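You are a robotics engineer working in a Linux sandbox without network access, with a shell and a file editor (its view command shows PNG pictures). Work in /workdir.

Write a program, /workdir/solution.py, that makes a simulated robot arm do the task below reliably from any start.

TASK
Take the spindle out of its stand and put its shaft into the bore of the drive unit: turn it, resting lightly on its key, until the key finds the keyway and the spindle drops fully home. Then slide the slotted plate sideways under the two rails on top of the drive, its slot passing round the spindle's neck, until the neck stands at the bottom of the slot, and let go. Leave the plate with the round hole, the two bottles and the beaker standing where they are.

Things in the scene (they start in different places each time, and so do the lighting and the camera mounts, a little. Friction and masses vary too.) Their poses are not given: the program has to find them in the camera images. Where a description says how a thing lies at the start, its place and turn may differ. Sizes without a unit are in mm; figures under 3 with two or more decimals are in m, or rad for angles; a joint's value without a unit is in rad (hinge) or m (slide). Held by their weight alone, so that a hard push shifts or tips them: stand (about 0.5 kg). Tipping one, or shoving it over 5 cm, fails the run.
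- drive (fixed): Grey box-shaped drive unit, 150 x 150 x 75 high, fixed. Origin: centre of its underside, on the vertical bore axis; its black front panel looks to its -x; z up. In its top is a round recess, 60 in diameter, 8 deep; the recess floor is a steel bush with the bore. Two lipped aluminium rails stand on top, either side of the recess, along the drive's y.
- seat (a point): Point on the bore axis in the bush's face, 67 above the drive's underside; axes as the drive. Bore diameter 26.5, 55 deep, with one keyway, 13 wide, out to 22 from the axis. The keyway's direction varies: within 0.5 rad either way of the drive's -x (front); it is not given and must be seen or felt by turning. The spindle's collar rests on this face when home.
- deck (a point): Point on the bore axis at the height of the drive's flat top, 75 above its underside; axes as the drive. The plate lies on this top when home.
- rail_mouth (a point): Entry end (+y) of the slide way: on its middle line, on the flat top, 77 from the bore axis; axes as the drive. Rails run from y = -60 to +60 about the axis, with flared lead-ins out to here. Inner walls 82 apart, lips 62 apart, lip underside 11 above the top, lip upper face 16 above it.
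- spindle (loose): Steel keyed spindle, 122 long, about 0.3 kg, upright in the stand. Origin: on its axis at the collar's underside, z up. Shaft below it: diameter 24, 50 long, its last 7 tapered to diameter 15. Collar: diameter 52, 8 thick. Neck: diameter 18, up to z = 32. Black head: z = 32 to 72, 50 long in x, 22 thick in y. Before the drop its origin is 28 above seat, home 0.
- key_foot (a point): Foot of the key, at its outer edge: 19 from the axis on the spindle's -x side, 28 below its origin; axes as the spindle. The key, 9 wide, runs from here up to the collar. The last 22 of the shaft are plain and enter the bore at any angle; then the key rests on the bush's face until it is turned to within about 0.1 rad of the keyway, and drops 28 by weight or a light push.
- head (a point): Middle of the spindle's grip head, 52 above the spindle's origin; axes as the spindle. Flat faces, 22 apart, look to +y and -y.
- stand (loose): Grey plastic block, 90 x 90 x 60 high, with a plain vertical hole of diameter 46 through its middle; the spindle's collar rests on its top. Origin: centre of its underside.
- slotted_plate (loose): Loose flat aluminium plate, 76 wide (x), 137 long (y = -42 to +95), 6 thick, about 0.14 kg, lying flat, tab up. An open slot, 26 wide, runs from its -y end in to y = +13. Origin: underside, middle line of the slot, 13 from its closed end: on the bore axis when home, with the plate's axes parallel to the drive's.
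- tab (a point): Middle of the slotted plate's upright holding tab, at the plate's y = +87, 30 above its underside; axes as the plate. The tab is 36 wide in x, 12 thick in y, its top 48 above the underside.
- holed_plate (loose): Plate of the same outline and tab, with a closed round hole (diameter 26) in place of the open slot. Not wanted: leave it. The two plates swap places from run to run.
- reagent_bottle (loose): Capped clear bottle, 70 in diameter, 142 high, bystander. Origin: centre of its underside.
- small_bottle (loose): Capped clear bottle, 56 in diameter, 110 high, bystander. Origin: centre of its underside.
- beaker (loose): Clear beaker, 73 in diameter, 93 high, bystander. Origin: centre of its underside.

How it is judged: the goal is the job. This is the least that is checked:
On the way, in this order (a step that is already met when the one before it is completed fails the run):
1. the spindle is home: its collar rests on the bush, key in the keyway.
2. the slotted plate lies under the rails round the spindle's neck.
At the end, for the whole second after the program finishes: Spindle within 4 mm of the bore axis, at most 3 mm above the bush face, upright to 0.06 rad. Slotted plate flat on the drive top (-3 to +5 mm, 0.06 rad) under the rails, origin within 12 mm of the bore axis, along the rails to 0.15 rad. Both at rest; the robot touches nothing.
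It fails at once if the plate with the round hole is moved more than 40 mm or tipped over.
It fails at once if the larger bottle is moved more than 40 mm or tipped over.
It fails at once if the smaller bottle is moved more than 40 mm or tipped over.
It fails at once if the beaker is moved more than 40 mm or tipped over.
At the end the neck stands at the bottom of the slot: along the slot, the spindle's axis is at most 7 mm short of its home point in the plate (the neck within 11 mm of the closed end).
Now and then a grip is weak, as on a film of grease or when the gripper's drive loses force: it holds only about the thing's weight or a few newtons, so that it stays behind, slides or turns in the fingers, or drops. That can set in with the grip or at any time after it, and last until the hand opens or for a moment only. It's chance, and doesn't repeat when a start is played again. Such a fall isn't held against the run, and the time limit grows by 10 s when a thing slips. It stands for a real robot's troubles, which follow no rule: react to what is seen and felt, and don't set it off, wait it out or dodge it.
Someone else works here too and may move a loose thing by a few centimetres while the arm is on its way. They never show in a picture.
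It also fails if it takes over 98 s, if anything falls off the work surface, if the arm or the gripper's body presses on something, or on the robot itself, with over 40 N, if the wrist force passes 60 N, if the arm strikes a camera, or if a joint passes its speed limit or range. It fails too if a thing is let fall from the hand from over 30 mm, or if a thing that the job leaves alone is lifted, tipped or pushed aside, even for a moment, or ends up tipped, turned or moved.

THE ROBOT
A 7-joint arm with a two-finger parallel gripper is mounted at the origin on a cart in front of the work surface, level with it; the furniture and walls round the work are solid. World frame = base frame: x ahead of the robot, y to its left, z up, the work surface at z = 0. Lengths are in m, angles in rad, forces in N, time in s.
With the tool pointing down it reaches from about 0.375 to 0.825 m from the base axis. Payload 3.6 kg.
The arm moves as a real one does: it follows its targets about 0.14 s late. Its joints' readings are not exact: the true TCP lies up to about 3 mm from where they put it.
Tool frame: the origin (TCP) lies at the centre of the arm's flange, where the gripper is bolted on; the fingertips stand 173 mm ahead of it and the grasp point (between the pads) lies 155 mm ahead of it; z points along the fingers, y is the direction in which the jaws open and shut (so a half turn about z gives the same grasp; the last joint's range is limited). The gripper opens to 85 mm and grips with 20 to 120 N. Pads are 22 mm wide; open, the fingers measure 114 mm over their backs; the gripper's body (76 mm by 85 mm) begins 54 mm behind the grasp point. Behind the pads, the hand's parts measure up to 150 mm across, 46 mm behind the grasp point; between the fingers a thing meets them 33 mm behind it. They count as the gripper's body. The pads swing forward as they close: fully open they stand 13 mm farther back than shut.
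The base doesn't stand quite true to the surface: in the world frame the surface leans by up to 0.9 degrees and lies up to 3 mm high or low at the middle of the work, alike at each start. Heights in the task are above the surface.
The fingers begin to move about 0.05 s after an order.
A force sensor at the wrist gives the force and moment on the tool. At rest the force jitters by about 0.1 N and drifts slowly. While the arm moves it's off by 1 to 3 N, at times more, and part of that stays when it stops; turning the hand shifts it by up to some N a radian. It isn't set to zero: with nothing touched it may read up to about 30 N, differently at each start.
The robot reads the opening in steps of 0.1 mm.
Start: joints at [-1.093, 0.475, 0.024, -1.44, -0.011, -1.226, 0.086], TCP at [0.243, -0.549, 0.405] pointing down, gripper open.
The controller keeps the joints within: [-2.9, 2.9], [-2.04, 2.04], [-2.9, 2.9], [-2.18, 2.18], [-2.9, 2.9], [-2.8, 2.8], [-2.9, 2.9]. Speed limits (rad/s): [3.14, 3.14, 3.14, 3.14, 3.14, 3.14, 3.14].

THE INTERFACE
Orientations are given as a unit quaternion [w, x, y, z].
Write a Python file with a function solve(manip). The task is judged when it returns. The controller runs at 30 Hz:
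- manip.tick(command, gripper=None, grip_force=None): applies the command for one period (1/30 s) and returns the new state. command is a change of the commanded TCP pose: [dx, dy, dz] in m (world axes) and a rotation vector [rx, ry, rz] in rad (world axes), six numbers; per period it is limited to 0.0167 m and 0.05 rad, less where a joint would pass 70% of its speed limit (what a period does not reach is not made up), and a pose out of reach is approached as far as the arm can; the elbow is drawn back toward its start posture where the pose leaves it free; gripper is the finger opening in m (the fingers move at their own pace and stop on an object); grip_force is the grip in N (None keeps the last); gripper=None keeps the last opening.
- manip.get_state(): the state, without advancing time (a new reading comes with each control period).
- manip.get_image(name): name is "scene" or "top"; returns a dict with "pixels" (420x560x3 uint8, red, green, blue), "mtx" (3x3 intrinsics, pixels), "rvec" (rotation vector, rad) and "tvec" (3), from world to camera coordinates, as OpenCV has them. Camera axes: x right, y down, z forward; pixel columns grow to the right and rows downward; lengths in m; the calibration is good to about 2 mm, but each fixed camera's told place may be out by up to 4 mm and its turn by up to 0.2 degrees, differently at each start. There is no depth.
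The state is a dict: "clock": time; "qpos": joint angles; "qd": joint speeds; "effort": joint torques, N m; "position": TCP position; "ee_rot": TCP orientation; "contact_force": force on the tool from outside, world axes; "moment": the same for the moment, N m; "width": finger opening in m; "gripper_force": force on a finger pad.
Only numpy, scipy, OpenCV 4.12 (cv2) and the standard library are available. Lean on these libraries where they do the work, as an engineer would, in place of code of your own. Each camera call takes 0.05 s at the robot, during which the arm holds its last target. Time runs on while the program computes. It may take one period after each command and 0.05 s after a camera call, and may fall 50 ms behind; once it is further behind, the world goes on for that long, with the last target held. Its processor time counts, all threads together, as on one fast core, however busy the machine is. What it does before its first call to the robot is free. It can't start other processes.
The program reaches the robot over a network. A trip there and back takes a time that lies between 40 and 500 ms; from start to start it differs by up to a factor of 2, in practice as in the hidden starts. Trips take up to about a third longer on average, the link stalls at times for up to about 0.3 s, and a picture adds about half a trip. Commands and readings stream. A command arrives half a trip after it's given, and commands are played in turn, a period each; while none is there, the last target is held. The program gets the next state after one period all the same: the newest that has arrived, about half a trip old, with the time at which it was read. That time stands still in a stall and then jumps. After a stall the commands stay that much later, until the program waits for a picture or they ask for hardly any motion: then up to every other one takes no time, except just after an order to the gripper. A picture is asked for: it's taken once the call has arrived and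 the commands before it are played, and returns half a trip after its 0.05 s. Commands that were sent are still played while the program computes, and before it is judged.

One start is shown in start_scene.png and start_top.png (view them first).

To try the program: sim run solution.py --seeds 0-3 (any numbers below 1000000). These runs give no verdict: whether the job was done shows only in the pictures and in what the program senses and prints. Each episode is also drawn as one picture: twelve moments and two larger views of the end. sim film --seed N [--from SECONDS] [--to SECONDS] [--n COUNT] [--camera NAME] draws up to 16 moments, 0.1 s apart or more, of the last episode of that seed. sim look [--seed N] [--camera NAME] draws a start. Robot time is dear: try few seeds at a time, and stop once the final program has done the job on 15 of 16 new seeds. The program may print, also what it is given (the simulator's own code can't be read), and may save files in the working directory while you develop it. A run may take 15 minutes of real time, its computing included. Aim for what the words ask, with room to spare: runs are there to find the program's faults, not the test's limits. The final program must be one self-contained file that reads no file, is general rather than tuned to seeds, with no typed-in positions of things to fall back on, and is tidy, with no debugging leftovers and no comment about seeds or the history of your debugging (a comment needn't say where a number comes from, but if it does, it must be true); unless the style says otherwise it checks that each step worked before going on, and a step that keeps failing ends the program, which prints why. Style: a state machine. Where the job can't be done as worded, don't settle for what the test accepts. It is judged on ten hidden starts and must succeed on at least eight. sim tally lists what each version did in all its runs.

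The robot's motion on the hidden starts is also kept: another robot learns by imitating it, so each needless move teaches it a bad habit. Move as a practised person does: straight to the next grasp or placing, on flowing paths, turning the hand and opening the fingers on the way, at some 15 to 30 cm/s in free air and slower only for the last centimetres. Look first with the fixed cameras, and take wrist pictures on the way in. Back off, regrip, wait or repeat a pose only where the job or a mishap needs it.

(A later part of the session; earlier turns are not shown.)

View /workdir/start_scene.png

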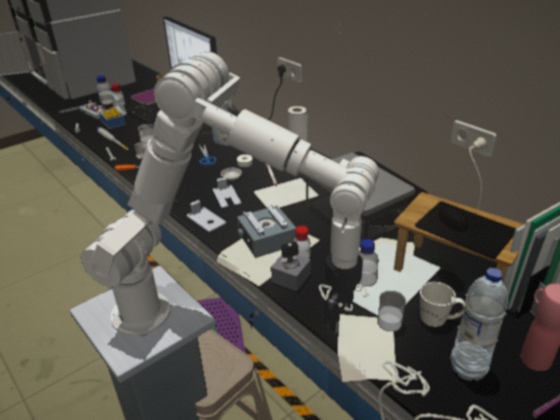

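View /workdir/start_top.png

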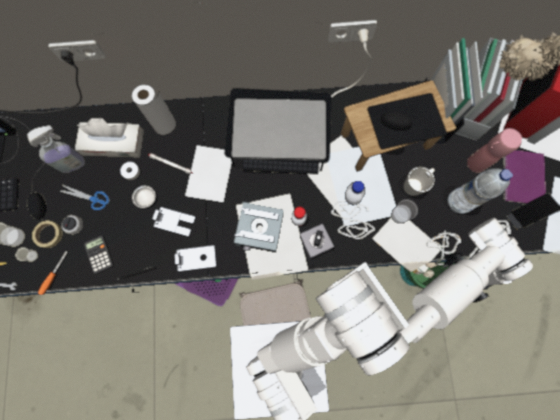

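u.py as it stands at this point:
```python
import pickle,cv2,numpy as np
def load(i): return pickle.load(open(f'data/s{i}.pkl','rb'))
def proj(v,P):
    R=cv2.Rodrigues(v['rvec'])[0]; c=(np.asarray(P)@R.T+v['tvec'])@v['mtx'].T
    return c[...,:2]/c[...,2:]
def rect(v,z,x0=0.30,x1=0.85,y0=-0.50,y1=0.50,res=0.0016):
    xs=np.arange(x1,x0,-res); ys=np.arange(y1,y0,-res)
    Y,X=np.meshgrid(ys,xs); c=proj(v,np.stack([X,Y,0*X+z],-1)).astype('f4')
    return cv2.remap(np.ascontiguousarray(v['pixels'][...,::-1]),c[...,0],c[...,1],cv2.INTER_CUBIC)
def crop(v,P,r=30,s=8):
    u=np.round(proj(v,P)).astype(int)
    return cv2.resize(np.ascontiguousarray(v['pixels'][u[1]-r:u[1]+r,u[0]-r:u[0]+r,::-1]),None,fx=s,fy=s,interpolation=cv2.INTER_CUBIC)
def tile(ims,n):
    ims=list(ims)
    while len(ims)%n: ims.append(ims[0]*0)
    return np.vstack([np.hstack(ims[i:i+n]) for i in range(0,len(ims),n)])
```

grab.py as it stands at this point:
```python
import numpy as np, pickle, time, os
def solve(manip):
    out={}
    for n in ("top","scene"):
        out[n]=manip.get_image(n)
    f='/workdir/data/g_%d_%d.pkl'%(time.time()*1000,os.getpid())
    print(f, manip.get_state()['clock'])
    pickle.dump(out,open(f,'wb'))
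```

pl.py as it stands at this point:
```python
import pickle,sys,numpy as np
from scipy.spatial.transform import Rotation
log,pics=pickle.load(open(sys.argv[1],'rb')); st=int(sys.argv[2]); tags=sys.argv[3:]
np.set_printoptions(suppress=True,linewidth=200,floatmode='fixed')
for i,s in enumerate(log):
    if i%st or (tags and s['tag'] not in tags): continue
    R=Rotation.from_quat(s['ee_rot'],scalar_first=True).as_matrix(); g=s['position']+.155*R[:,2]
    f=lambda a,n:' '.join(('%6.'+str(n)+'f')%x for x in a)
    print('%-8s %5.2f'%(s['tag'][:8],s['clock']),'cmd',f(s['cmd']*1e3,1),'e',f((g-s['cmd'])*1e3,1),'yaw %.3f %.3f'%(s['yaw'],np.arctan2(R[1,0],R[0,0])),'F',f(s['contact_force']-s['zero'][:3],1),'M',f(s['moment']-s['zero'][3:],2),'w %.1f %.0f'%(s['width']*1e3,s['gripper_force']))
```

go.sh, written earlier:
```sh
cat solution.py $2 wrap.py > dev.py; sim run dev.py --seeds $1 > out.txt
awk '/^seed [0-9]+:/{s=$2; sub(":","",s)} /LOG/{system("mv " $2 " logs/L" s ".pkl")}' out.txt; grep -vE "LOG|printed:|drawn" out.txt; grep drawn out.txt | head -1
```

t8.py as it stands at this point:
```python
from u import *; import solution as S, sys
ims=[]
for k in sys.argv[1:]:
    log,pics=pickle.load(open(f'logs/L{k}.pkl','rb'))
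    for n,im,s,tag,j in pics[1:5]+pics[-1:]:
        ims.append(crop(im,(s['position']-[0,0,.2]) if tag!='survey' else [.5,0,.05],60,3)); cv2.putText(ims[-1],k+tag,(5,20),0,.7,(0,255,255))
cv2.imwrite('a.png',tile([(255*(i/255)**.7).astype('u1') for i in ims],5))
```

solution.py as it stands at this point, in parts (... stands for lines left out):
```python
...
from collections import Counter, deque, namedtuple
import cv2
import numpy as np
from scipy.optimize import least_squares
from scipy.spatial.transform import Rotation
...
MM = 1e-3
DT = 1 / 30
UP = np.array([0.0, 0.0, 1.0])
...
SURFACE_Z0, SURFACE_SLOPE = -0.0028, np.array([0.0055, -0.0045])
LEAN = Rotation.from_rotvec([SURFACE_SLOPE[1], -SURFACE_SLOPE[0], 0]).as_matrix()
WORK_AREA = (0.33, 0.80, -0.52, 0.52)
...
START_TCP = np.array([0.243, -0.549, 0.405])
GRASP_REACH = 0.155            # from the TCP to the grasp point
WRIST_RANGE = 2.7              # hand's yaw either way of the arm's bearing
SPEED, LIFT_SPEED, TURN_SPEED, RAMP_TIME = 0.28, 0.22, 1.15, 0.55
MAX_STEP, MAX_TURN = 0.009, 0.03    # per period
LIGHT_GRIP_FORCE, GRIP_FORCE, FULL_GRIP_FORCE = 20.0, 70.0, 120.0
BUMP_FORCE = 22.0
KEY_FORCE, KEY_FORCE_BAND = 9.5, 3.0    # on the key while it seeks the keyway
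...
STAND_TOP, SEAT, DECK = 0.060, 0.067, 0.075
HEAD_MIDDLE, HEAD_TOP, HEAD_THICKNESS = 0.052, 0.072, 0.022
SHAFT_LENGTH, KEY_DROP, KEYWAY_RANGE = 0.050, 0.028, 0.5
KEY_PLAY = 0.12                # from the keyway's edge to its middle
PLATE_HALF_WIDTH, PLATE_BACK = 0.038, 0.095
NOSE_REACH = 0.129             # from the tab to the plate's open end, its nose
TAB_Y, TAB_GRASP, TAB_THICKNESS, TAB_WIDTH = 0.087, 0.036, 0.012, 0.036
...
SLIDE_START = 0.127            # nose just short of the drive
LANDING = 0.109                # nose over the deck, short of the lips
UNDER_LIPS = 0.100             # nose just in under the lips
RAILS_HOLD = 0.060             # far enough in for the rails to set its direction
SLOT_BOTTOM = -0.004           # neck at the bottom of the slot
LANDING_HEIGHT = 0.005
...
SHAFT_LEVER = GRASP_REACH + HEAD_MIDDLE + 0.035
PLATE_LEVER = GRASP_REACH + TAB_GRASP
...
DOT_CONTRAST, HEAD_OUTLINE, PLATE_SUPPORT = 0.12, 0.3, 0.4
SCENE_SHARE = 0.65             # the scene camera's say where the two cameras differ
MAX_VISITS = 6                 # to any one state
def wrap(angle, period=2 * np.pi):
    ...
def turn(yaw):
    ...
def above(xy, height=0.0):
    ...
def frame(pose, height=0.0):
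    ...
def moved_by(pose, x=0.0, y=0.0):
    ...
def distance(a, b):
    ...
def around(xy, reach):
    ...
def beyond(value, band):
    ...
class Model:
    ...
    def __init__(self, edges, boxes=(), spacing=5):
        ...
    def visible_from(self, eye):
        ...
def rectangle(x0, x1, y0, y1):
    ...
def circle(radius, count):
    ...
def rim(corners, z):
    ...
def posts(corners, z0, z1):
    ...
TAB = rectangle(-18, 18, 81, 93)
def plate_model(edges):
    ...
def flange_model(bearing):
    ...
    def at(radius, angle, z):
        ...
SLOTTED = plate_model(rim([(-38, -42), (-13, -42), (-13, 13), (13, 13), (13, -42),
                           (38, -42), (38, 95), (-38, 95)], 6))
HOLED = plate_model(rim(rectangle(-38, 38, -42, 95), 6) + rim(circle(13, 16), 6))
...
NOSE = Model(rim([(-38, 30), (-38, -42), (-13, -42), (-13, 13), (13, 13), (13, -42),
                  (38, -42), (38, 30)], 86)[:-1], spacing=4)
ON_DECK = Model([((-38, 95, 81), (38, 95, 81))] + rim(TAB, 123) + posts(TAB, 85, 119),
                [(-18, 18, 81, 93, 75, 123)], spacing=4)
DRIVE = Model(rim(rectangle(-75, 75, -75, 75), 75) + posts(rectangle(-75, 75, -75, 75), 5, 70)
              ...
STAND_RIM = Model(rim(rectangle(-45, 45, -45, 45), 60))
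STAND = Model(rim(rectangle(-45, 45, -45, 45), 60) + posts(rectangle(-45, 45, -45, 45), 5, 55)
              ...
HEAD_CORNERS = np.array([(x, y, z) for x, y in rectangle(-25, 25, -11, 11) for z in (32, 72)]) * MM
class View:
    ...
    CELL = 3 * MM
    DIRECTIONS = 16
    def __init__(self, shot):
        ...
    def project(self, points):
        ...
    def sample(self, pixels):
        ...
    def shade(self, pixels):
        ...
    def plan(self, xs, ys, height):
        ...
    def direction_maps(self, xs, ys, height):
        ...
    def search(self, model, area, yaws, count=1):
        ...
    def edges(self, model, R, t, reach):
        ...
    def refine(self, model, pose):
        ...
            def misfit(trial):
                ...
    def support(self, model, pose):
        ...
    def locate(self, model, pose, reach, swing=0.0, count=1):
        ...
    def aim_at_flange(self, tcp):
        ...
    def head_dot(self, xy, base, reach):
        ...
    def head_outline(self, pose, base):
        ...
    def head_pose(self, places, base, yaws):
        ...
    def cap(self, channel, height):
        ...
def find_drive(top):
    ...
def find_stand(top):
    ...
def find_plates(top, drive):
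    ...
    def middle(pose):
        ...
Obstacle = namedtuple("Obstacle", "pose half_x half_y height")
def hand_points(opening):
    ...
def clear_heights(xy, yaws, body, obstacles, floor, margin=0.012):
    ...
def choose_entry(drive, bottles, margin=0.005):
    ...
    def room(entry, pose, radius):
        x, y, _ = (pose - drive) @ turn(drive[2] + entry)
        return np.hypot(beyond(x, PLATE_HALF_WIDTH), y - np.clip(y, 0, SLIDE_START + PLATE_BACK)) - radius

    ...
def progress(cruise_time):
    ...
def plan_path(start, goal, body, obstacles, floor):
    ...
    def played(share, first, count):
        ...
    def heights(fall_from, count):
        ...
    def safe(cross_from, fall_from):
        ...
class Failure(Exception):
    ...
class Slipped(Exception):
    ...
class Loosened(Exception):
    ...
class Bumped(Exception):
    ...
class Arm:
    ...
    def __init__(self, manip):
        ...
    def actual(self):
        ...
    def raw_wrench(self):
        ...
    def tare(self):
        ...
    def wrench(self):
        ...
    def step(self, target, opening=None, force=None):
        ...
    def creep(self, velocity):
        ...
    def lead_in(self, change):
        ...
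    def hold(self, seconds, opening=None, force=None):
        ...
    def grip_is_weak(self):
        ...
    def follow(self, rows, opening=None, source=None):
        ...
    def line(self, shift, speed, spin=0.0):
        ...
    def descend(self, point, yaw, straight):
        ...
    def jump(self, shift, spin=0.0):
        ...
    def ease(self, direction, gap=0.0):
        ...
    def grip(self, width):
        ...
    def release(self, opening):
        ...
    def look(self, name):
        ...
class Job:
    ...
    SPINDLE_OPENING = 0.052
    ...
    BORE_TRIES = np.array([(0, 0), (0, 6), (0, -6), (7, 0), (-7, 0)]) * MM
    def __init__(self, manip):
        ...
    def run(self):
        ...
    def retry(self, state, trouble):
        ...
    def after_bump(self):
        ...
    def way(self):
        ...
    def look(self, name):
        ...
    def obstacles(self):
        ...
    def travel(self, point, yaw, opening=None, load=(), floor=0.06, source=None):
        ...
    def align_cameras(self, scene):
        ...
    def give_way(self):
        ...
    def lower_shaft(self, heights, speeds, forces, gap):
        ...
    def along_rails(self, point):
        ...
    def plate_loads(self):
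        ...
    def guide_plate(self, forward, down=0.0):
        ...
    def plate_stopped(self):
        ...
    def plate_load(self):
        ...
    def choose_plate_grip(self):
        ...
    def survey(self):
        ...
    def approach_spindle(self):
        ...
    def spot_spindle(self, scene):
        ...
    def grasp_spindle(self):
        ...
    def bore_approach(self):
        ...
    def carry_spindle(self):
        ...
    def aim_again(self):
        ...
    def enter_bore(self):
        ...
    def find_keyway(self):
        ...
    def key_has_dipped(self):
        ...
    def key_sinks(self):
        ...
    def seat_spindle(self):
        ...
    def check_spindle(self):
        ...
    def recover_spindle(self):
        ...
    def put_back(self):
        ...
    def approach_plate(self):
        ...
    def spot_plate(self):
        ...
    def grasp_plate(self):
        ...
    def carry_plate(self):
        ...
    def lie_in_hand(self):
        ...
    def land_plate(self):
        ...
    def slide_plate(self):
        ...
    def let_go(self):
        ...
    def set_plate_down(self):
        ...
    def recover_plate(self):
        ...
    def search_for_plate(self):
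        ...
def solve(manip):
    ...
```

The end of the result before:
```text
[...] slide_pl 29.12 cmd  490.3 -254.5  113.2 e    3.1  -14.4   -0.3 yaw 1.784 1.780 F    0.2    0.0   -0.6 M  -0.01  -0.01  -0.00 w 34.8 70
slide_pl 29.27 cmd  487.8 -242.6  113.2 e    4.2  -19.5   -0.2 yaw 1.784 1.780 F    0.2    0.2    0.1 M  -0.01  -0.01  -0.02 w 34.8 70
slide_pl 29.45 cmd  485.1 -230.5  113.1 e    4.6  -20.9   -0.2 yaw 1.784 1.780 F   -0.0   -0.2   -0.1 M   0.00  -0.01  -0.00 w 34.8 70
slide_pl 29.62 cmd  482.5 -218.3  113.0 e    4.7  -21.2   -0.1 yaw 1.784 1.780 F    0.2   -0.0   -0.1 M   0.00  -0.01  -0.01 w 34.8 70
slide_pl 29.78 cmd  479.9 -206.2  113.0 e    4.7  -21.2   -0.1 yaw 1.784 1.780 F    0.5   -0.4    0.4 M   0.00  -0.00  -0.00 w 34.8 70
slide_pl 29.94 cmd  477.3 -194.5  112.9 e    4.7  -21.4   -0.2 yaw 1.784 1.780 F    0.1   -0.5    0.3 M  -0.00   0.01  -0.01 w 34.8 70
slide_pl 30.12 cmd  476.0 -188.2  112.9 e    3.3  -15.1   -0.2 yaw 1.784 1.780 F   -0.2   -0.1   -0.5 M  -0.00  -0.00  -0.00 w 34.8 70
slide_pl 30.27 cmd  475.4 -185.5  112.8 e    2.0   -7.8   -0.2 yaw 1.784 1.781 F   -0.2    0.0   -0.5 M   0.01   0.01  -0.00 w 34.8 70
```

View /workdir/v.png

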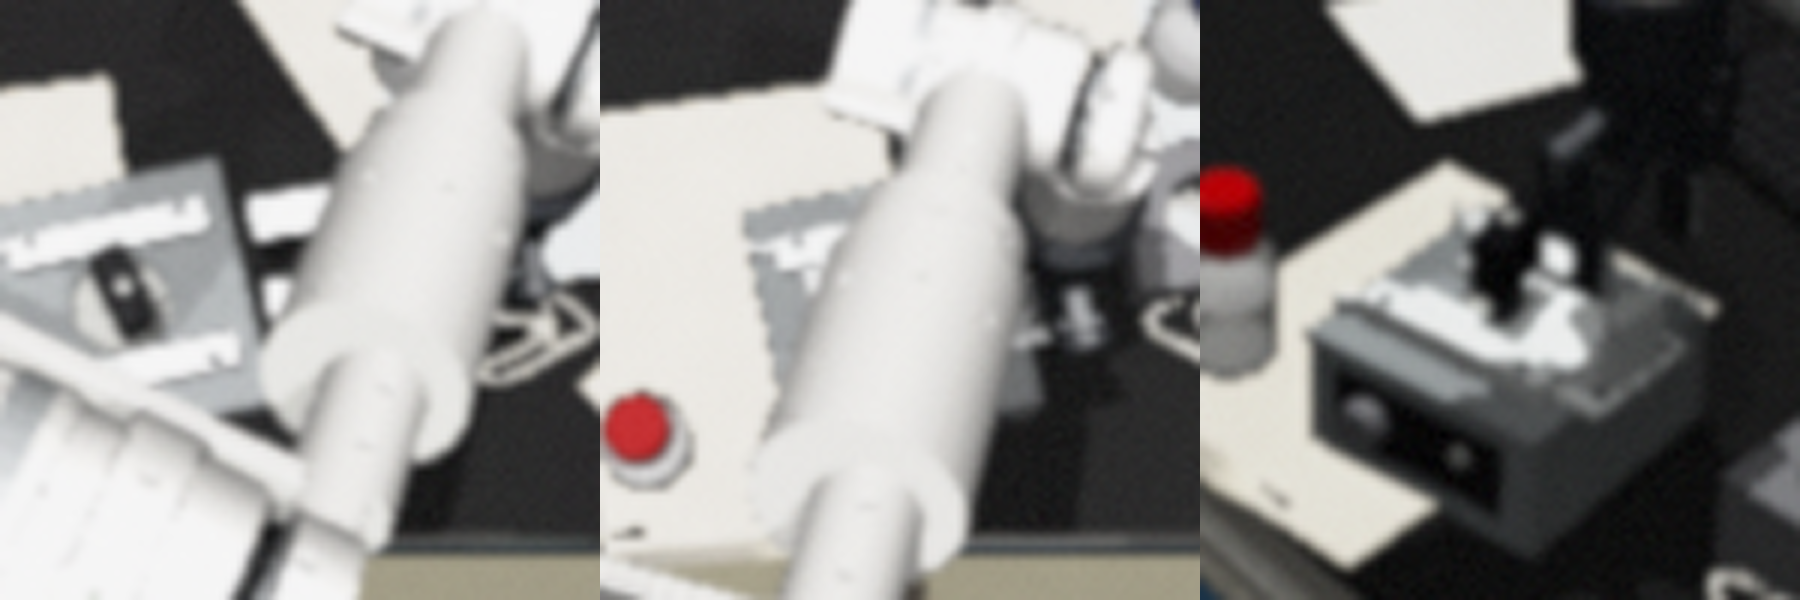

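```bash
cd /workdir && python - <<'EOF'
from u import *
d=load(0)
ims=[crop(d['top'],[0.78,0.1,0.08],50,7),crop(d['scene'],[0.78,0.05,0.08],50,7)]
for im,n,P in zip(ims,('top','scene'),([0.78,0.1,0.08],[0.78,0.05,0.08])): print(n,np.round(proj(d[n],P))-50)
cv2.imwrite('v.png',tile(ims,2))
EOF
```

View /workdir/v.png

```text
top [195.  96.]
scene [278. 129.]
```

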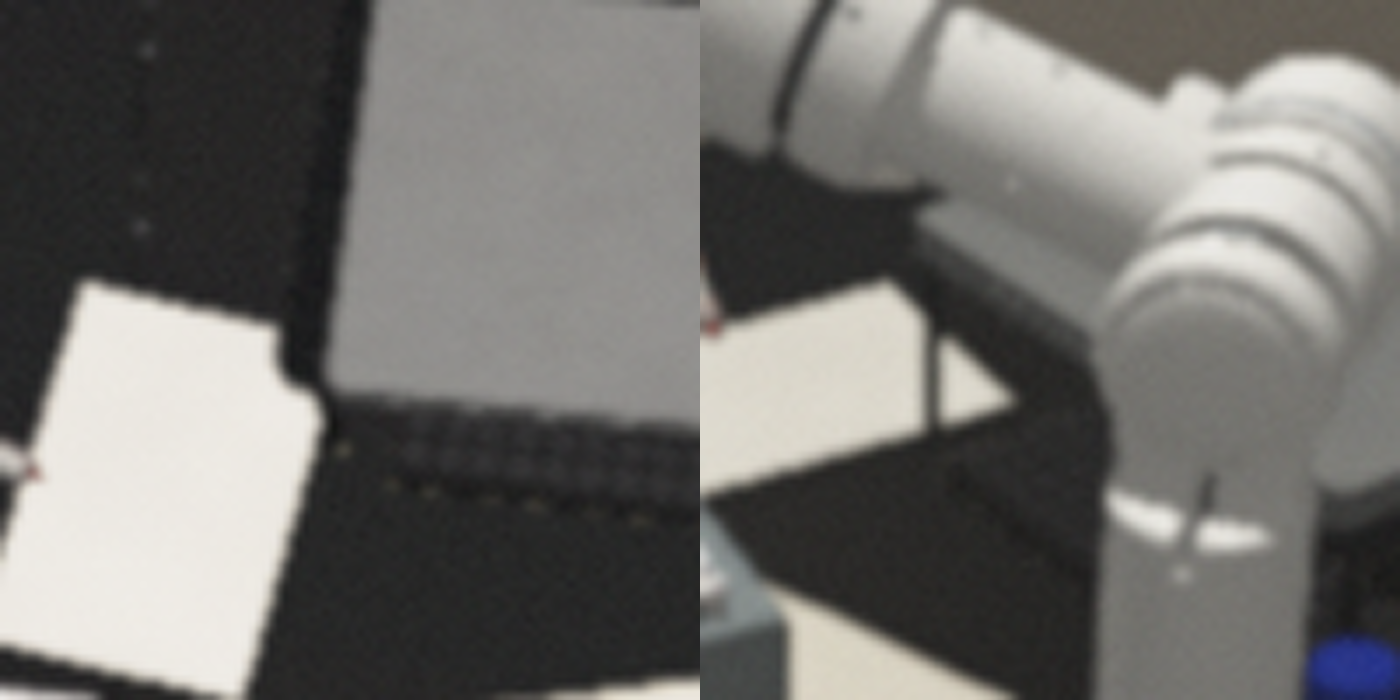

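```bash
cd /workdir && python - <<'EOF'
from u import *
from solution import *
from scipy.optimize import least_squares
d=load(0)
def tri(a,b):
    a=np.array(a)/7+[195,96]-.43; b=np.array(b)/7+[278,129]-.43
    r=least_squares(lambda P:np.r_[proj(d['top'],P)-a,proj(d['scene'],P)-b],[.75,.1,.1]); return r.x.round(3),r.fun.round(1)
print('laptop corner',tri((325,388),(918-700,212)),'stand corner',tri((280,380),(918-700,240)))
# swept reach of the plate over layouts drawn from the ranges seen
rng=np.random.default_rng(0); hits=0;N=1500; worst=[]
pts=SLOTTED.points[::3]*[1,1,0]-[0,TAB_Y,TAB_GRASP]
L=[]
for k in [*range(18),103]:
    top=View(load(k)['top']); dr=find_drive(top); L.append((dr,find_plates(top,dr)[0]))
for dr,_ in L:
  for _,pl in L:
   for yaw in rng.uniform(-np.pi,np.pi,3):
    mid=moved_by(pl,y=.0265); p=moved_by(np.array([mid[0],mid[1],yaw]),y=-.0265)
    if distance(mid,dr)<.16: continue
    tab=moved_by(p,y=TAB_Y); y0=dr[2]+wrap(yaw-dr[2]); g=moved_by(dr,y=SLIDE_START+TAB_Y)
    s=np.linspace(0,1,40)[:,None]; xy=tab[:2]+s*(g-tab)[:2]; a=y0+s[:,0]*(dr[2]-y0)
    z=(xy@[1,1j])[:,None]+np.exp(1j*a)[:,None]*(pts[:,:2]@[1,1j])
    m=(z.imag<0.16); worst.append(z.real[m].max() if m.any() else 0)
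w=np.array(worst); print(len(w),np.percentile(w,[50,90,97,99,100]))
EOF
```

```text
laptop corner (array([0.731, 0.104, 0.157]), array([ 0.4, -0.6, -0.7,  0.2])) stand corner (array([0.752, 0.129, 0.123]), array([ 0.7, -1.1, -1.2,  0.4]))
975 [0.59269255 0.68007786 0.71509608 0.72536025 0.77552348]
```

```bash
cd /workdir && awk 'length>105{print FNR": "length}' solution.py; sed -i 's/        return np.hypot(beyond(x, PLATE_HALF_WIDTH), y - np.clip(y, 0, SLIDE_START + PLATE_BACK)) - radius/        past_end = y - np.clip(y, 0, SLIDE_START + PLATE_BACK)\n        return np.hypot(beyond(x, PLATE_HALF_WIDTH), past_end) - radius/' solution.py && python -c "import solution" && sim run solution.py --seeds 104-109 | grep -v printed; sim tally | tail -1
```

```text
411: 106
seed 104: ran (30.49 s, 0.31 s of it while the program computed)
  peaks (forces smoothed over 0.04 s; joint_speed as a share of its limit): {'wrist_N': 19.57, 'joint_speed': 0.52}
    A bottle stands before the rails' mouth: the plate goes in from their other end.
    Done: the spindle is home and the plate is locked round its neck.
seed 105: ran (30.31 s, 0.34 s of it while the program computed)
  peaks (forces smoothed over 0.04 s; joint_speed as a share of its limit): {'wrist_N': 13.86, 'joint_speed': 0.48}; upsets: ['slotted_plate was moved 29 mm at 16.2 s']
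    Done: the spindle is home and the plate is locked round its neck.
seed 106: ran (28.83 s, 0.28 s of it while the program computed)
  peaks (forces smoothed over 0.04 s; joint_speed as a share of its limit): {'wrist_N': 10.31, 'joint_speed': 0.25}
    Done: the spindle is home and the plate is locked round its neck.
seed 107: ran (32.42 s, 0.33 s of it while the program computed)
  peaks (forces smoothed over 0.04 s; joint_speed as a share of its limit): {'wrist_N': 8.67, 'joint_speed': 0.43}
    17.1 s: the grip has gone weak; going to put_back
    Done: the spindle is home and the plate is locked round its neck.
seed 108: ran (37.73 s, 0.55 s of it while the program computed)
  peaks (forces smoothed over 0.04 s; joint_speed as a share of its limit): {'wrist_N': 14.44, 'joint_speed': 0.83}; upsets: ['slotted_plate was moved 27 mm at 16.4 s']
    33.4 s: the bottom of the slot was not felt; going to search_for_plate
    Done: the spindle is home and the plate is locked round its neck.
seed 109: ran (36.48 s, 0.31 s of it while the program computed)
  peaks (forces smoothed over 0.04 s; joint_speed as a share of its limit): {'wrist_N': 14.86, 'joint_speed': 0.4}
    5.7 s: the grip has gone weak; going to put_back
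    5.9 s: the thing has left the fingers; going to recover_spindle
    Done: the spindle is home and the plate is locked round its neck.
seed 104 drawn, picture: /workdir/pics/film_68_104.png
seed 105 drawn, picture: /workdir/pics/film_68_105.png
seed 106 drawn, picture: /workdir/pics/film_68_106.png
seed 107 drawn, picture: /workdir/pics/film_68_107.png
seed 108 drawn, picture: /workdir/pics/film_68_108.png
seed 109 drawn, picture: /workdir/pics/film_68_109.png
6 run
version 19, solution.py as it stands: 6 runs, on seeds 104-109; peak wrist force 20 N, highest fall 0 mm, largest shift of a thing to be left alone 0 mm
```

View /workdir/pics/film_68_104.png

View /workdir/pics/film_68_108.png

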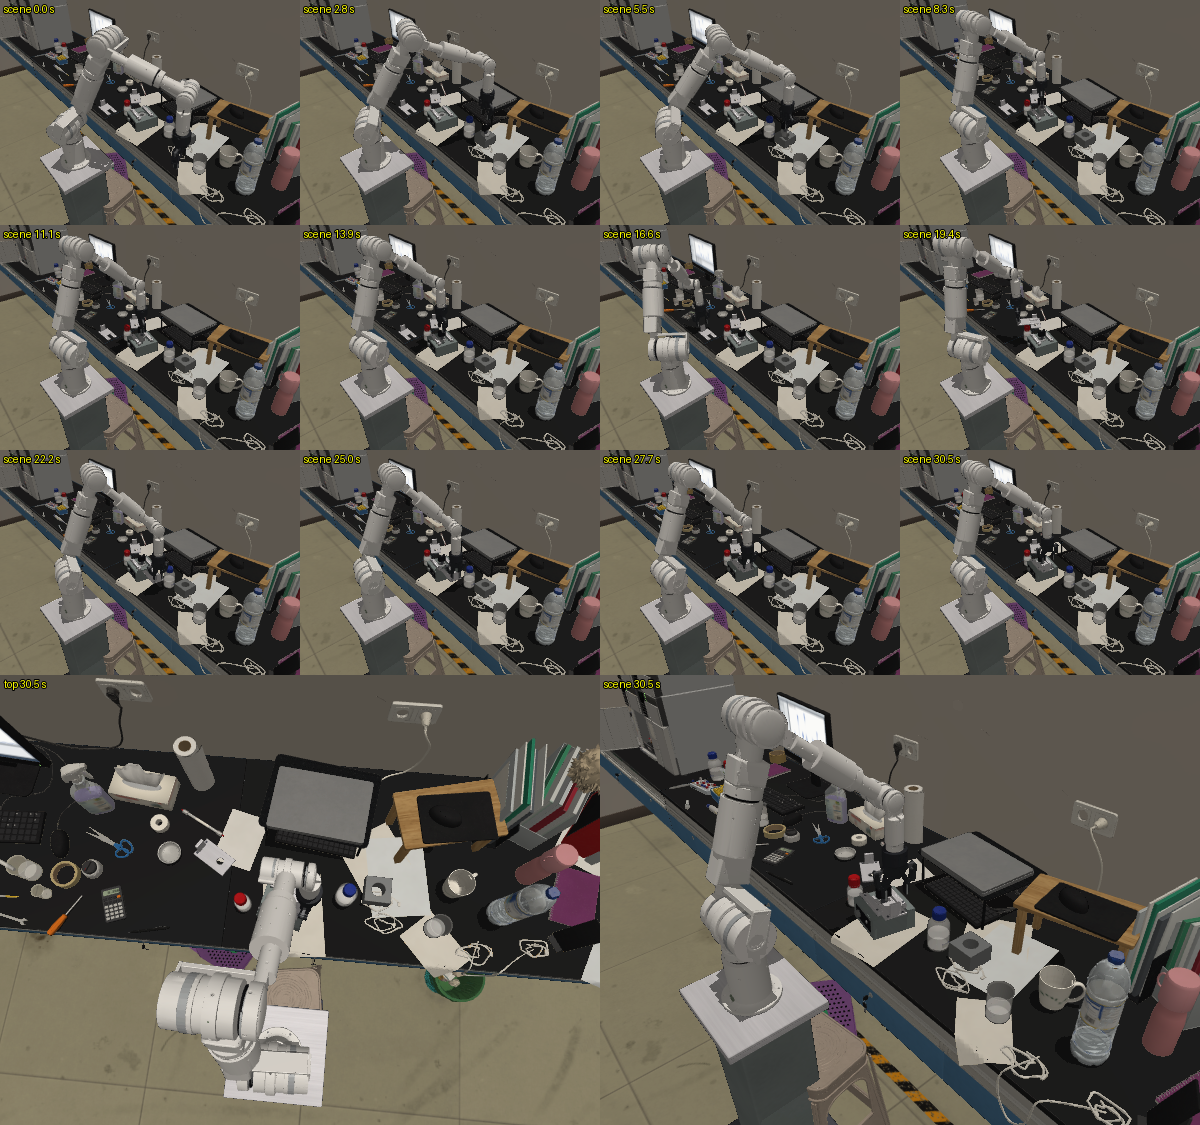

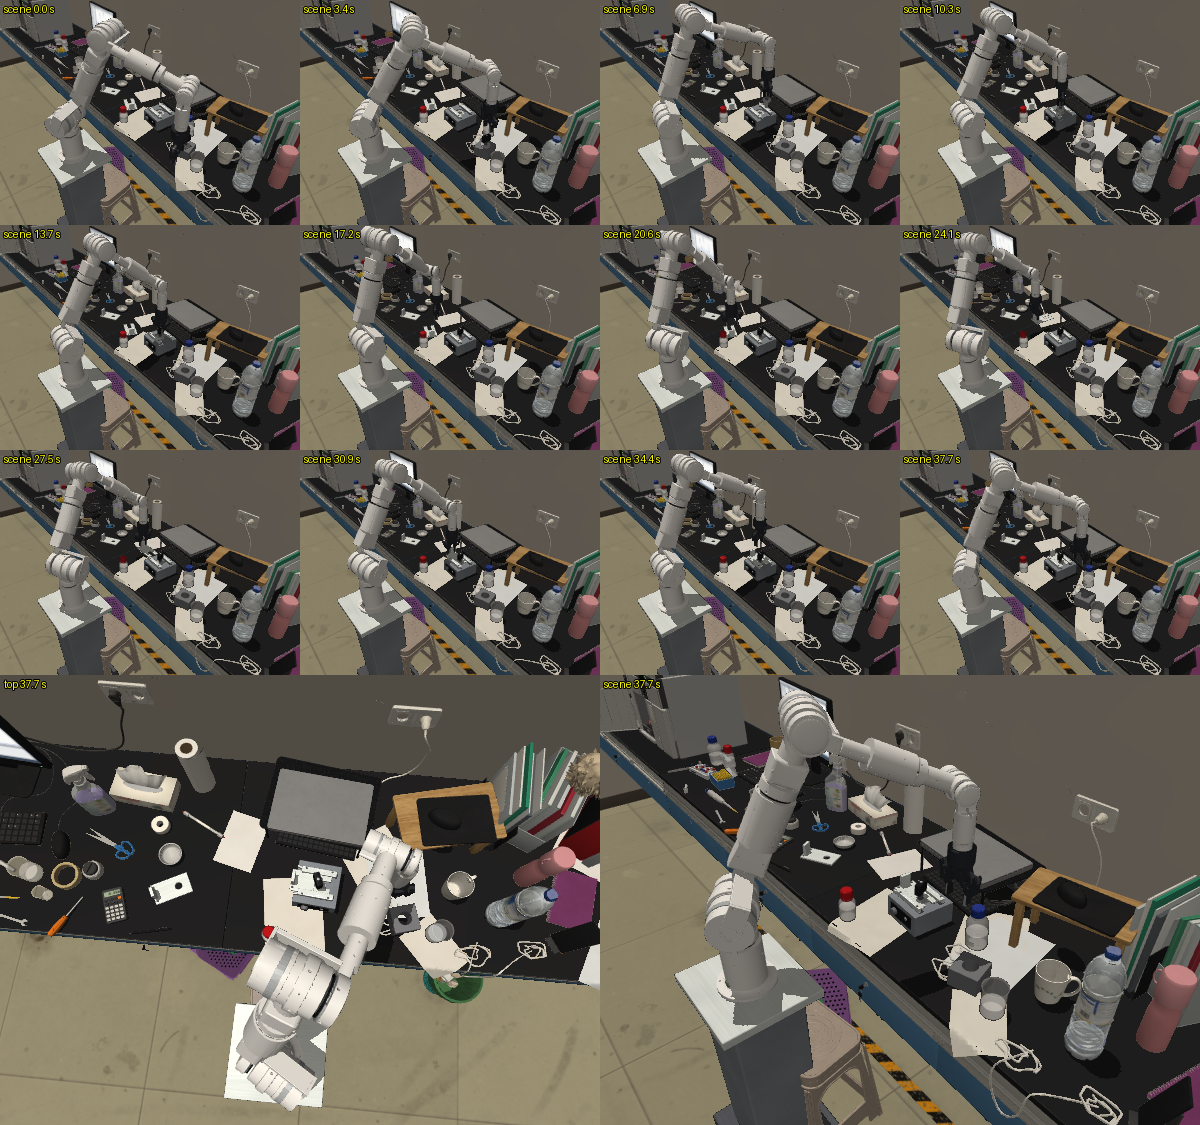

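```bash
cd /workdir && bash go.sh 108 x6.py && sim run grab.py --seeds 104 >/dev/null && mv data/g_*.pkl data/s104.pkl && python - <<'EOF'
import pickle,numpy as np
from solution import *
from u import *
np.set_printoptions(precision=2,suppress=True,linewidth=180)
top=View(load(104)['top']); dr=find_drive(top)
print(dr,[((top.cap(c,h)-dr)*1e3@turn(dr[2]))[:2] for c,h in((0,.11),(2,.142))],top.cap(0,.11),top.cap(2,.142))
for k in (108,103,12,11,14,15,16):
    log,pics=pickle.load(open(f'logs/L{k}.pkl','rb'))
    q=np.array([s['qd'] for s in log]); i=abs(q).max(1).argmax()
    print(k,log[i]['tag'],log[i]['clock'],q[i],log[i]['qpos'])
    if k in(108,12):
        for s in log[i-12:i+6]: print('   ',s['clock'],s['qd'],s['cmd']*1e3,round(s['yaw'],2))
EOF
python pl.py logs/L108.pkl 3 slide_plate let_go| tail -32 | cut -c1-150
```

```text
seed 108: ran (38.4 s, 0.48 s of it while the program computed)
  peaks (forces smoothed over 0.04 s; joint_speed as a share of its limit): {'wrist_N': 14.51, 'joint_speed': 0.45}; upsets: ['slotted_plate was moved 27 mm at 16.3 s']
    mouth [ 0.0012 -0.0001  0.     -0.0114]
    33.4 s: the bottom of the slot was not felt; going to search_for_plate
    Done: the spindle is home and the plate is locked round its neck.
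    approach_spindle@0.9(3N) grasp_spindle@3.2(10N) carry_spindle@4.9(7N) enter_bore@7.3(7N) find_keyway@10.1(18N) seat_spindle@12.3(13N) approach_plate@14.3(13N) grasp_plate@20.4(2N) carry_plate@21.9(15N) land_plate@25.5(2N) slide_plate@28.2(5N) let_go@32.5(1N) search_for_plate@33.4(3N)
1 run
seed 108 drawn, picture: /workdir/pics/film_69_108.png
[ 0.49  0.02 -0.22] [array([-42.96, 140.22]), array([  88.41, -192.9 ])] [0.48 0.17 0.  ] [ 0.53 -0.19  0.  ]
108 search_for_plate 34.8333 [-0.45 -0.    0.14  0.   -0.06 -0.01 -1.42] [-0.28  0.42  0.11 -1.59 -0.05 -1.12  0.54]
    34.425 [-0.45 -0.05  0.16 -0.03 -0.07  0.01 -1.41] [ 548.1  -153.55  221.33] -0.78
    34.4583 [-0.45 -0.04  0.16 -0.04 -0.07  0.   -1.41] [ 546.79 -159.79  221.33] -0.74
    34.4917 [-0.45 -0.04  0.16 -0.04 -0.07 -0.   -1.42] [ 545.47 -166.03  221.33] -0.7
    34.525 [-0.45 -0.03  0.16 -0.04 -0.07  0.   -1.41] [ 544.16 -172.27  221.33] -0.66
    34.5333 [-0.45 -0.03  0.16 -0.04 -0.07  0.   -1.41] [ 542.84 -178.51  221.33] -0.63
    34.5667 [-0.45 -0.03  0.15 -0.03 -0.07  0.   -1.42] [ 541.53 -184.75  221.33] -0.59
    34.6083 [-0.45 -0.02  0.15 -0.02 -0.07  0.   -1.42] [ 540.21 -190.99  221.33] -0.55
    34.65 [-0.45 -0.01  0.15 -0.02 -0.07 -0.   -1.42] [ 538.9  -197.23  221.33] -0.51
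    34.6833 [-0.45 -0.01  0.15 -0.01 -0.07 -0.   -1.42] [ 537.58 -203.47  221.33] -0.47
    34.7167 [-0.45 -0.01  0.15 -0.01 -0.06 -0.01 -1.42] [ 536.27 -209.71  221.33] -0.44
    34.75 [-0.45 -0.    0.15  0.   -0.06 -0.01 -1.42] [ 534.95 -215.95  221.33] -0.4
    34.7833 [-0.45  0.    0.14 -0.   -0.06 -0.01 -1.42] [ 533.64 -222.19  221.33] -0.36
    34.8333 [-0.45 -0.    0.14  0.   -0.06 -0.01 -1.42] [ 532.32 -228.43  221.33] -0.32
    34.8583 [-0.45 -0.    0.14 -0.   -0.06 -0.02 -1.42] [ 531.01 -234.67  221.33] -0.28
    34.8917 [-0.45  0.    0.14  0.   -0.06 -0.02 -1.42] [ 529.7  -240.89  221.33] -0.25
    34.925 [-0.45  0.    0.14 -0.   -0.07 -0.02 -1.42] [ 528.41 -247.01  221.33] -0.21
    34.9583 [-0.44  0.    0.14  0.   -0.06 -0.03 -1.42] [ 527.16 -252.93  221.33] -0.17
    34.9917 [-0.44  0.    0.14  0.03 -0.06 -0.05 -1.41] [ 525.99 -258.51  221.33] -0.14
103 carry_plate 20.2667 [-0.63 -0.    0.05  0.05 -0.02 -0.03 -1.49] [ 0.17  0.32 -0.05 -1.87  0.01 -0.95 -0.57]
12 approach_plate 36.3333 [ 0.41  0.13  0.11  0.21 -0.03 -0.07  0.71] [ 0.2   0.34 -0.06 -1.75  0.02 -1.06  0.2 ]
    35.9417 [ 0.09 -0.    0.02 -0.   -0.   -0.    0.19] [495.95  -5.67 220.08] -0.03
    35.9667 [ 0.12  0.01  0.04  0.   -0.   -0.    0.24] [498.11   2.71 220.08] -0.04
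    36.0083 [ 0.18  0.03  0.06  0.    0.   -0.    0.33] [500.35  11.38 220.08] -0.04
    36.05 [ 0.24  0.04  0.07  0.05 -0.02 -0.01  0.42] [502.63  20.19 220.08] -0.05
    36.075 [ 0.27  0.05  0.07  0.07 -0.02 -0.02  0.48] [504.92  29.03 220.08] -0.05
    36.1 [ 0.3   0.06  0.08  0.09 -0.03 -0.03  0.53] [507.2   37.87 220.08] -0.06
    36.1333 [ 0.34  0.07  0.09  0.11 -0.03 -0.04  0.59] [509.49  46.71 220.08] -0.07
    36.175 [ 0.37  0.09  0.1   0.13 -0.03 -0.04  0.65] [511.78  55.55 220.08] -0.07
    36.1917 [ 0.38  0.09  0.1   0.14 -0.03 -0.05  0.67] [514.06  64.39 220.08] -0.08
    36.2417 [ 0.4   0.11  0.11  0.17 -0.03 -0.06  0.69] [516.35  73.23 220.08] -0.09
    36.2833 [ 0.41  0.12  0.11  0.18 -0.03 -0.06  0.69] [518.63  82.07 220.08] -0.09
    36.3083 [ 0.41  0.13  0.11  0.19 -0.03 -0.07  0.71] [520.92  90.91 220.08] -0.1
    36.3333 [ 0.41  0.13  0.11  0.21 -0.03 -0.07  0.71] [523.21  99.75 220.08] -0.11
    36.3333 [ 0.41  0.13  0.11  0.21 -0.03 -0.07  0.71] [525.49 108.59 220.08] -0.11
    36.3333 [ 0.41  0.13  0.11  0.21 -0.03 -0.07  0.71] [527.78 117.43 220.08] -0.12
    36.3333 [ 0.41  0.13  0.11  0.21 -0.03 -0.07  0.71] [530.06 126.27 220.08] -0.13
    36.3333 [ 0.41  0.13  0.11  0.21 -0.03 -0.07  0.71] [532.35 135.11 220.02] -0.13
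    36.3333 [ 0.41  0.13  0.11  0.21 -0.03 -0.07  0.71] [534.64 143.95 219.75] -0.14
11 approach_plate 25.2417 [ 0.41  0.45 -0.06  0.22  0.09  0.22  1.31] [ 0.37  0.46 -0.1  -1.61  0.04 -1.07  1.09]
14 carry_plate 19.375 [ 0.23 -0.14 -0.32 -0.27  0.21  0.09  1.  ] [ 0.64  0.6  -0.01 -1.55 -0.   -0.99 -0.17]
15 carry_plate 20.325 [-0.15 -0.    0.22  0.03 -0.13 -0.05 -1.06] [ 0.33  0.55  0.18 -1.62 -0.12 -0.97 -0.77]
16 approach_plate 13.7417 [ 0.34  0.09 -0.2   0.12  0.11 -0.04  1.24] [ 0.12  0.45 -0.1  -1.71  0.05 -0.97 -0.  ]
slide_pl 30.19 cmd  582.4   31.7  113.1 e    2.1   25.5   -0.4 yaw -1.670 -1.674 F    0.0   -0.0   -0.6 M  -0.01   0.00  -0.01 w 34.7 70
slide_pl 30.29 cmd  581.7   24.2  113.1 e    2.1   25.6   -0.4 yaw -1.670 -1.674 F    0.1    0.0   -0.2 M  -0.01  -0.00   0.00 w 34.7 70
slide_pl 30.38 cmd  581.1   17.1  113.2 e    2.2   25.9   -0.4 yaw -1.670 -1.674 F   -0.3    0.3   -0.5 M  -0.01   0.00  -0.00 w 34.7 70
slide_pl 30.49 cmd  580.7   12.3  113.2 e    1.9   22.6   -0.4 yaw -1.670 -1.674 F   -0.2    0.1    0.1 M  -0.01   0.00   0.00 w 34.7 70
slide_pl 30.58 cmd  580.4    9.5  113.2 e    1.5   18.7   -0.4 yaw -1.670 -1.674 F    0.0   -0.3    0.1 M  -0.00   0.00   0.00 w 34.7 70
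slide_pl 30.69 cmd  580.3    7.7  113.2 e    1.0   12.5   -0.4 yaw -1.670 -1.674 F   -0.1   -0.3   -0.3 M  -0.02   0.00  -0.01 w 34.7 70
slide_pl 30.79 cmd  580.2    6.6  113.2 e    0.6    8.0   -0.3 yaw -1.670 -1.675 F    0.9   -0.2   -0.3 M  -0.04  -0.00  -0.00 w 34.7 70
slide_pl 30.88 cmd  580.1    5.7  113.2 e    0.4    5.7   -0.3 yaw -1.670 -1.674 F   -0.0   -0.2   -1.0 M  -0.03  -0.00   0.00 w 34.7 70
slide_pl 30.97 cmd  580.0    4.7  113.2 e    0.3    4.8   -0.3 yaw -1.670 -1.674 F   -0.2   -0.0   -0.5 M  -0.02   0.00   0.00 w 34.7 70
slide_pl 31.09 cmd  579.9    3.7  113.2 e    0.2    4.0   -0.3 yaw -1.670 -1.674 F    0.2    0.2   -0.2 M  -0.01   0.00   0.00 w 34.7 70
slide_pl 31.18 cmd  579.8    2.7  113.2 e    0.2    4.0   -0.4 yaw -1.670 -1.674 F    0.1    0.2   -0.3 M  -0.00   0.00  -0.00 w 34.7 70
slide_pl 31.27 cmd  579.8    1.7  113.2 e    0.2    4.0   -0.3 yaw -1.670 -1.674 F   -0.1    0.2    0.2 M  -0.00  -0.00  -0.00 w 34.7 70
slide_pl 31.39 cmd  579.7    0.7  113.2 e    0.2    3.8   -0.3 yaw -1.670 -1.674 F    0.1    0.3   -0.1 M  -0.00  -0.00  -0.00 w 34.7 70
slide_pl 31.48 cmd  579.6   -0.3  113.2 e    0.2    4.0   -0.3 yaw -1.670 -1.674 F    0.0    0.1   -0.2 M  -0.01  -0.01   0.00 w 34.7 70
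slide_pl 31.59 cmd  579.5   -1.3  113.2 e    0.2    3.8   -0.3 yaw -1.670 -1.674 F    0.2    0.1   -0.0 M  -0.01  -0.00  -0.00 w 34.7 70
slide_pl 31.69 cmd  579.4   -2.3  113.2 e    0.2    3.8   -0.3 yaw -1.670 -1.674 F    0.1    0.1   -0.0 M  -0.01  -0.00   0.00 w 34.7 70
slide_pl 31.79 cmd  579.3   -3.3  113.2 e    0.2    3.7   -0.3 yaw -1.670 -1.674 F    0.2    0.3   -0.2 M  -0.01  -0.01   0.00 w 34.7 70
slide_pl 31.86 cmd  579.2   -4.2  113.3 e    0.2    4.1   -0.3 yaw -1.670 -1.674 F    0.0   -0.0   -0.2 M  -0.00   0.00   0.00 w 34.7 70
slide_pl 32.00 cmd  579.2   -4.9  113.3 e    0.1    3.3   -0.3 yaw -1.670 -1.674 F    0.1   -0.1    0.1 M  -0.01   0.01  -0.00 w 34.7 70
slide_pl 32.08 cmd  579.1   -5.9  113.3 e    0.2    3.5   -0.3 yaw -1.670 -1.674 F    0.0   -0.0   -0.3 M  -0.01  -0.00  -0.00 w 34.7 70
slide_pl 32.18 cmd  579.0   -6.9  113.3 e    0.2    3.5   -0.3 yaw -1.670 -1.674 F    0.2   -0.2   -0.3 M  -0.01  -0.00  -0.00 w 34.7 70
slide_pl 32.29 cmd  579.0   -6.9  113.3 e    0.1    2.6   -0.3 yaw -1.670 -1.674 F    0.2   -0.4   -0.3 M  -0.00  -0.00  -0.00 w 34.7 70
slide_pl 32.37 cmd  579.0   -6.9  113.3 e    0.0    2.0   -0.3 yaw -1.670 -1.674 F    0.1    0.1   -0.4 M  -0.01  -0.00  -0.00 w 34.7 70
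let_go   32.48 cmd  579.0   -6.9  113.3 e   -0.1    0.9   -0.3 yaw -1.670 -1.674 F   -0.1   -0.2   -0.4 M  -0.02  -0.00   0.00 w 34.7 70
let_go   32.58 cmd  579.0   -6.9  113.3 e   -0.1    0.7   -0.3 yaw -1.670 -1.674 F    0.0    0.2   -0.4 M   0.07   0.00  -0.00 w 34.7 70
let_go   32.68 cmd  579.0   -6.9  113.3 e   -0.1    0.6   -0.3 yaw -1.670 -1.674 F   -0.1    0.5   -0.1 M   0.12  -0.00  -0.00 w 34.7 70
let_go   32.77 cmd  579.0   -6.9  113.3 e   -0.1    0.6   -0.4 yaw -1.670 -1.674 F   -0.2    0.1    0.8 M  -0.04   0.02  -0.00 w 37.1 0
let_go   32.89 cmd  579.0   -6.9  115.5 e    0.1    0.1   -2.2 yaw -1.670 -1.674 F    0.0   -0.2    1.2 M  -0.06   0.01   0.00 w 54.1 0
let_go   32.99 cmd  579.0   -6.9  124.7 e   -0.1    0.2  -11.6 yaw -1.670 -1.674 F    0.1    0.0    1.2 M  -0.06   0.01   0.00 w 62.0 0
let_go   33.08 cmd  579.0   -6.9  141.2 e   -0.0    0.3  -28.1 yaw -1.670 -1.674 F   -0.2   -0.4    1.0 M  -0.05   0.01  -0.00 w 62.0 0
let_go   33.19 cmd  579.0   -6.9  155.9 e   -0.1    0.3  -41.6 yaw -1.670 -1.674 F    0.7   -0.4    0.4 M  -0.05  -0.03   0.00 w 62.0 0
let_go   33.27 cmd  579.0   -6.9  162.3 e   -2.6    0.2  -43.9 yaw -1.670 -1.674 F    0.3    0.3    0.1 M  -0.06   0.01  -0.01 w 62.0 0
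```

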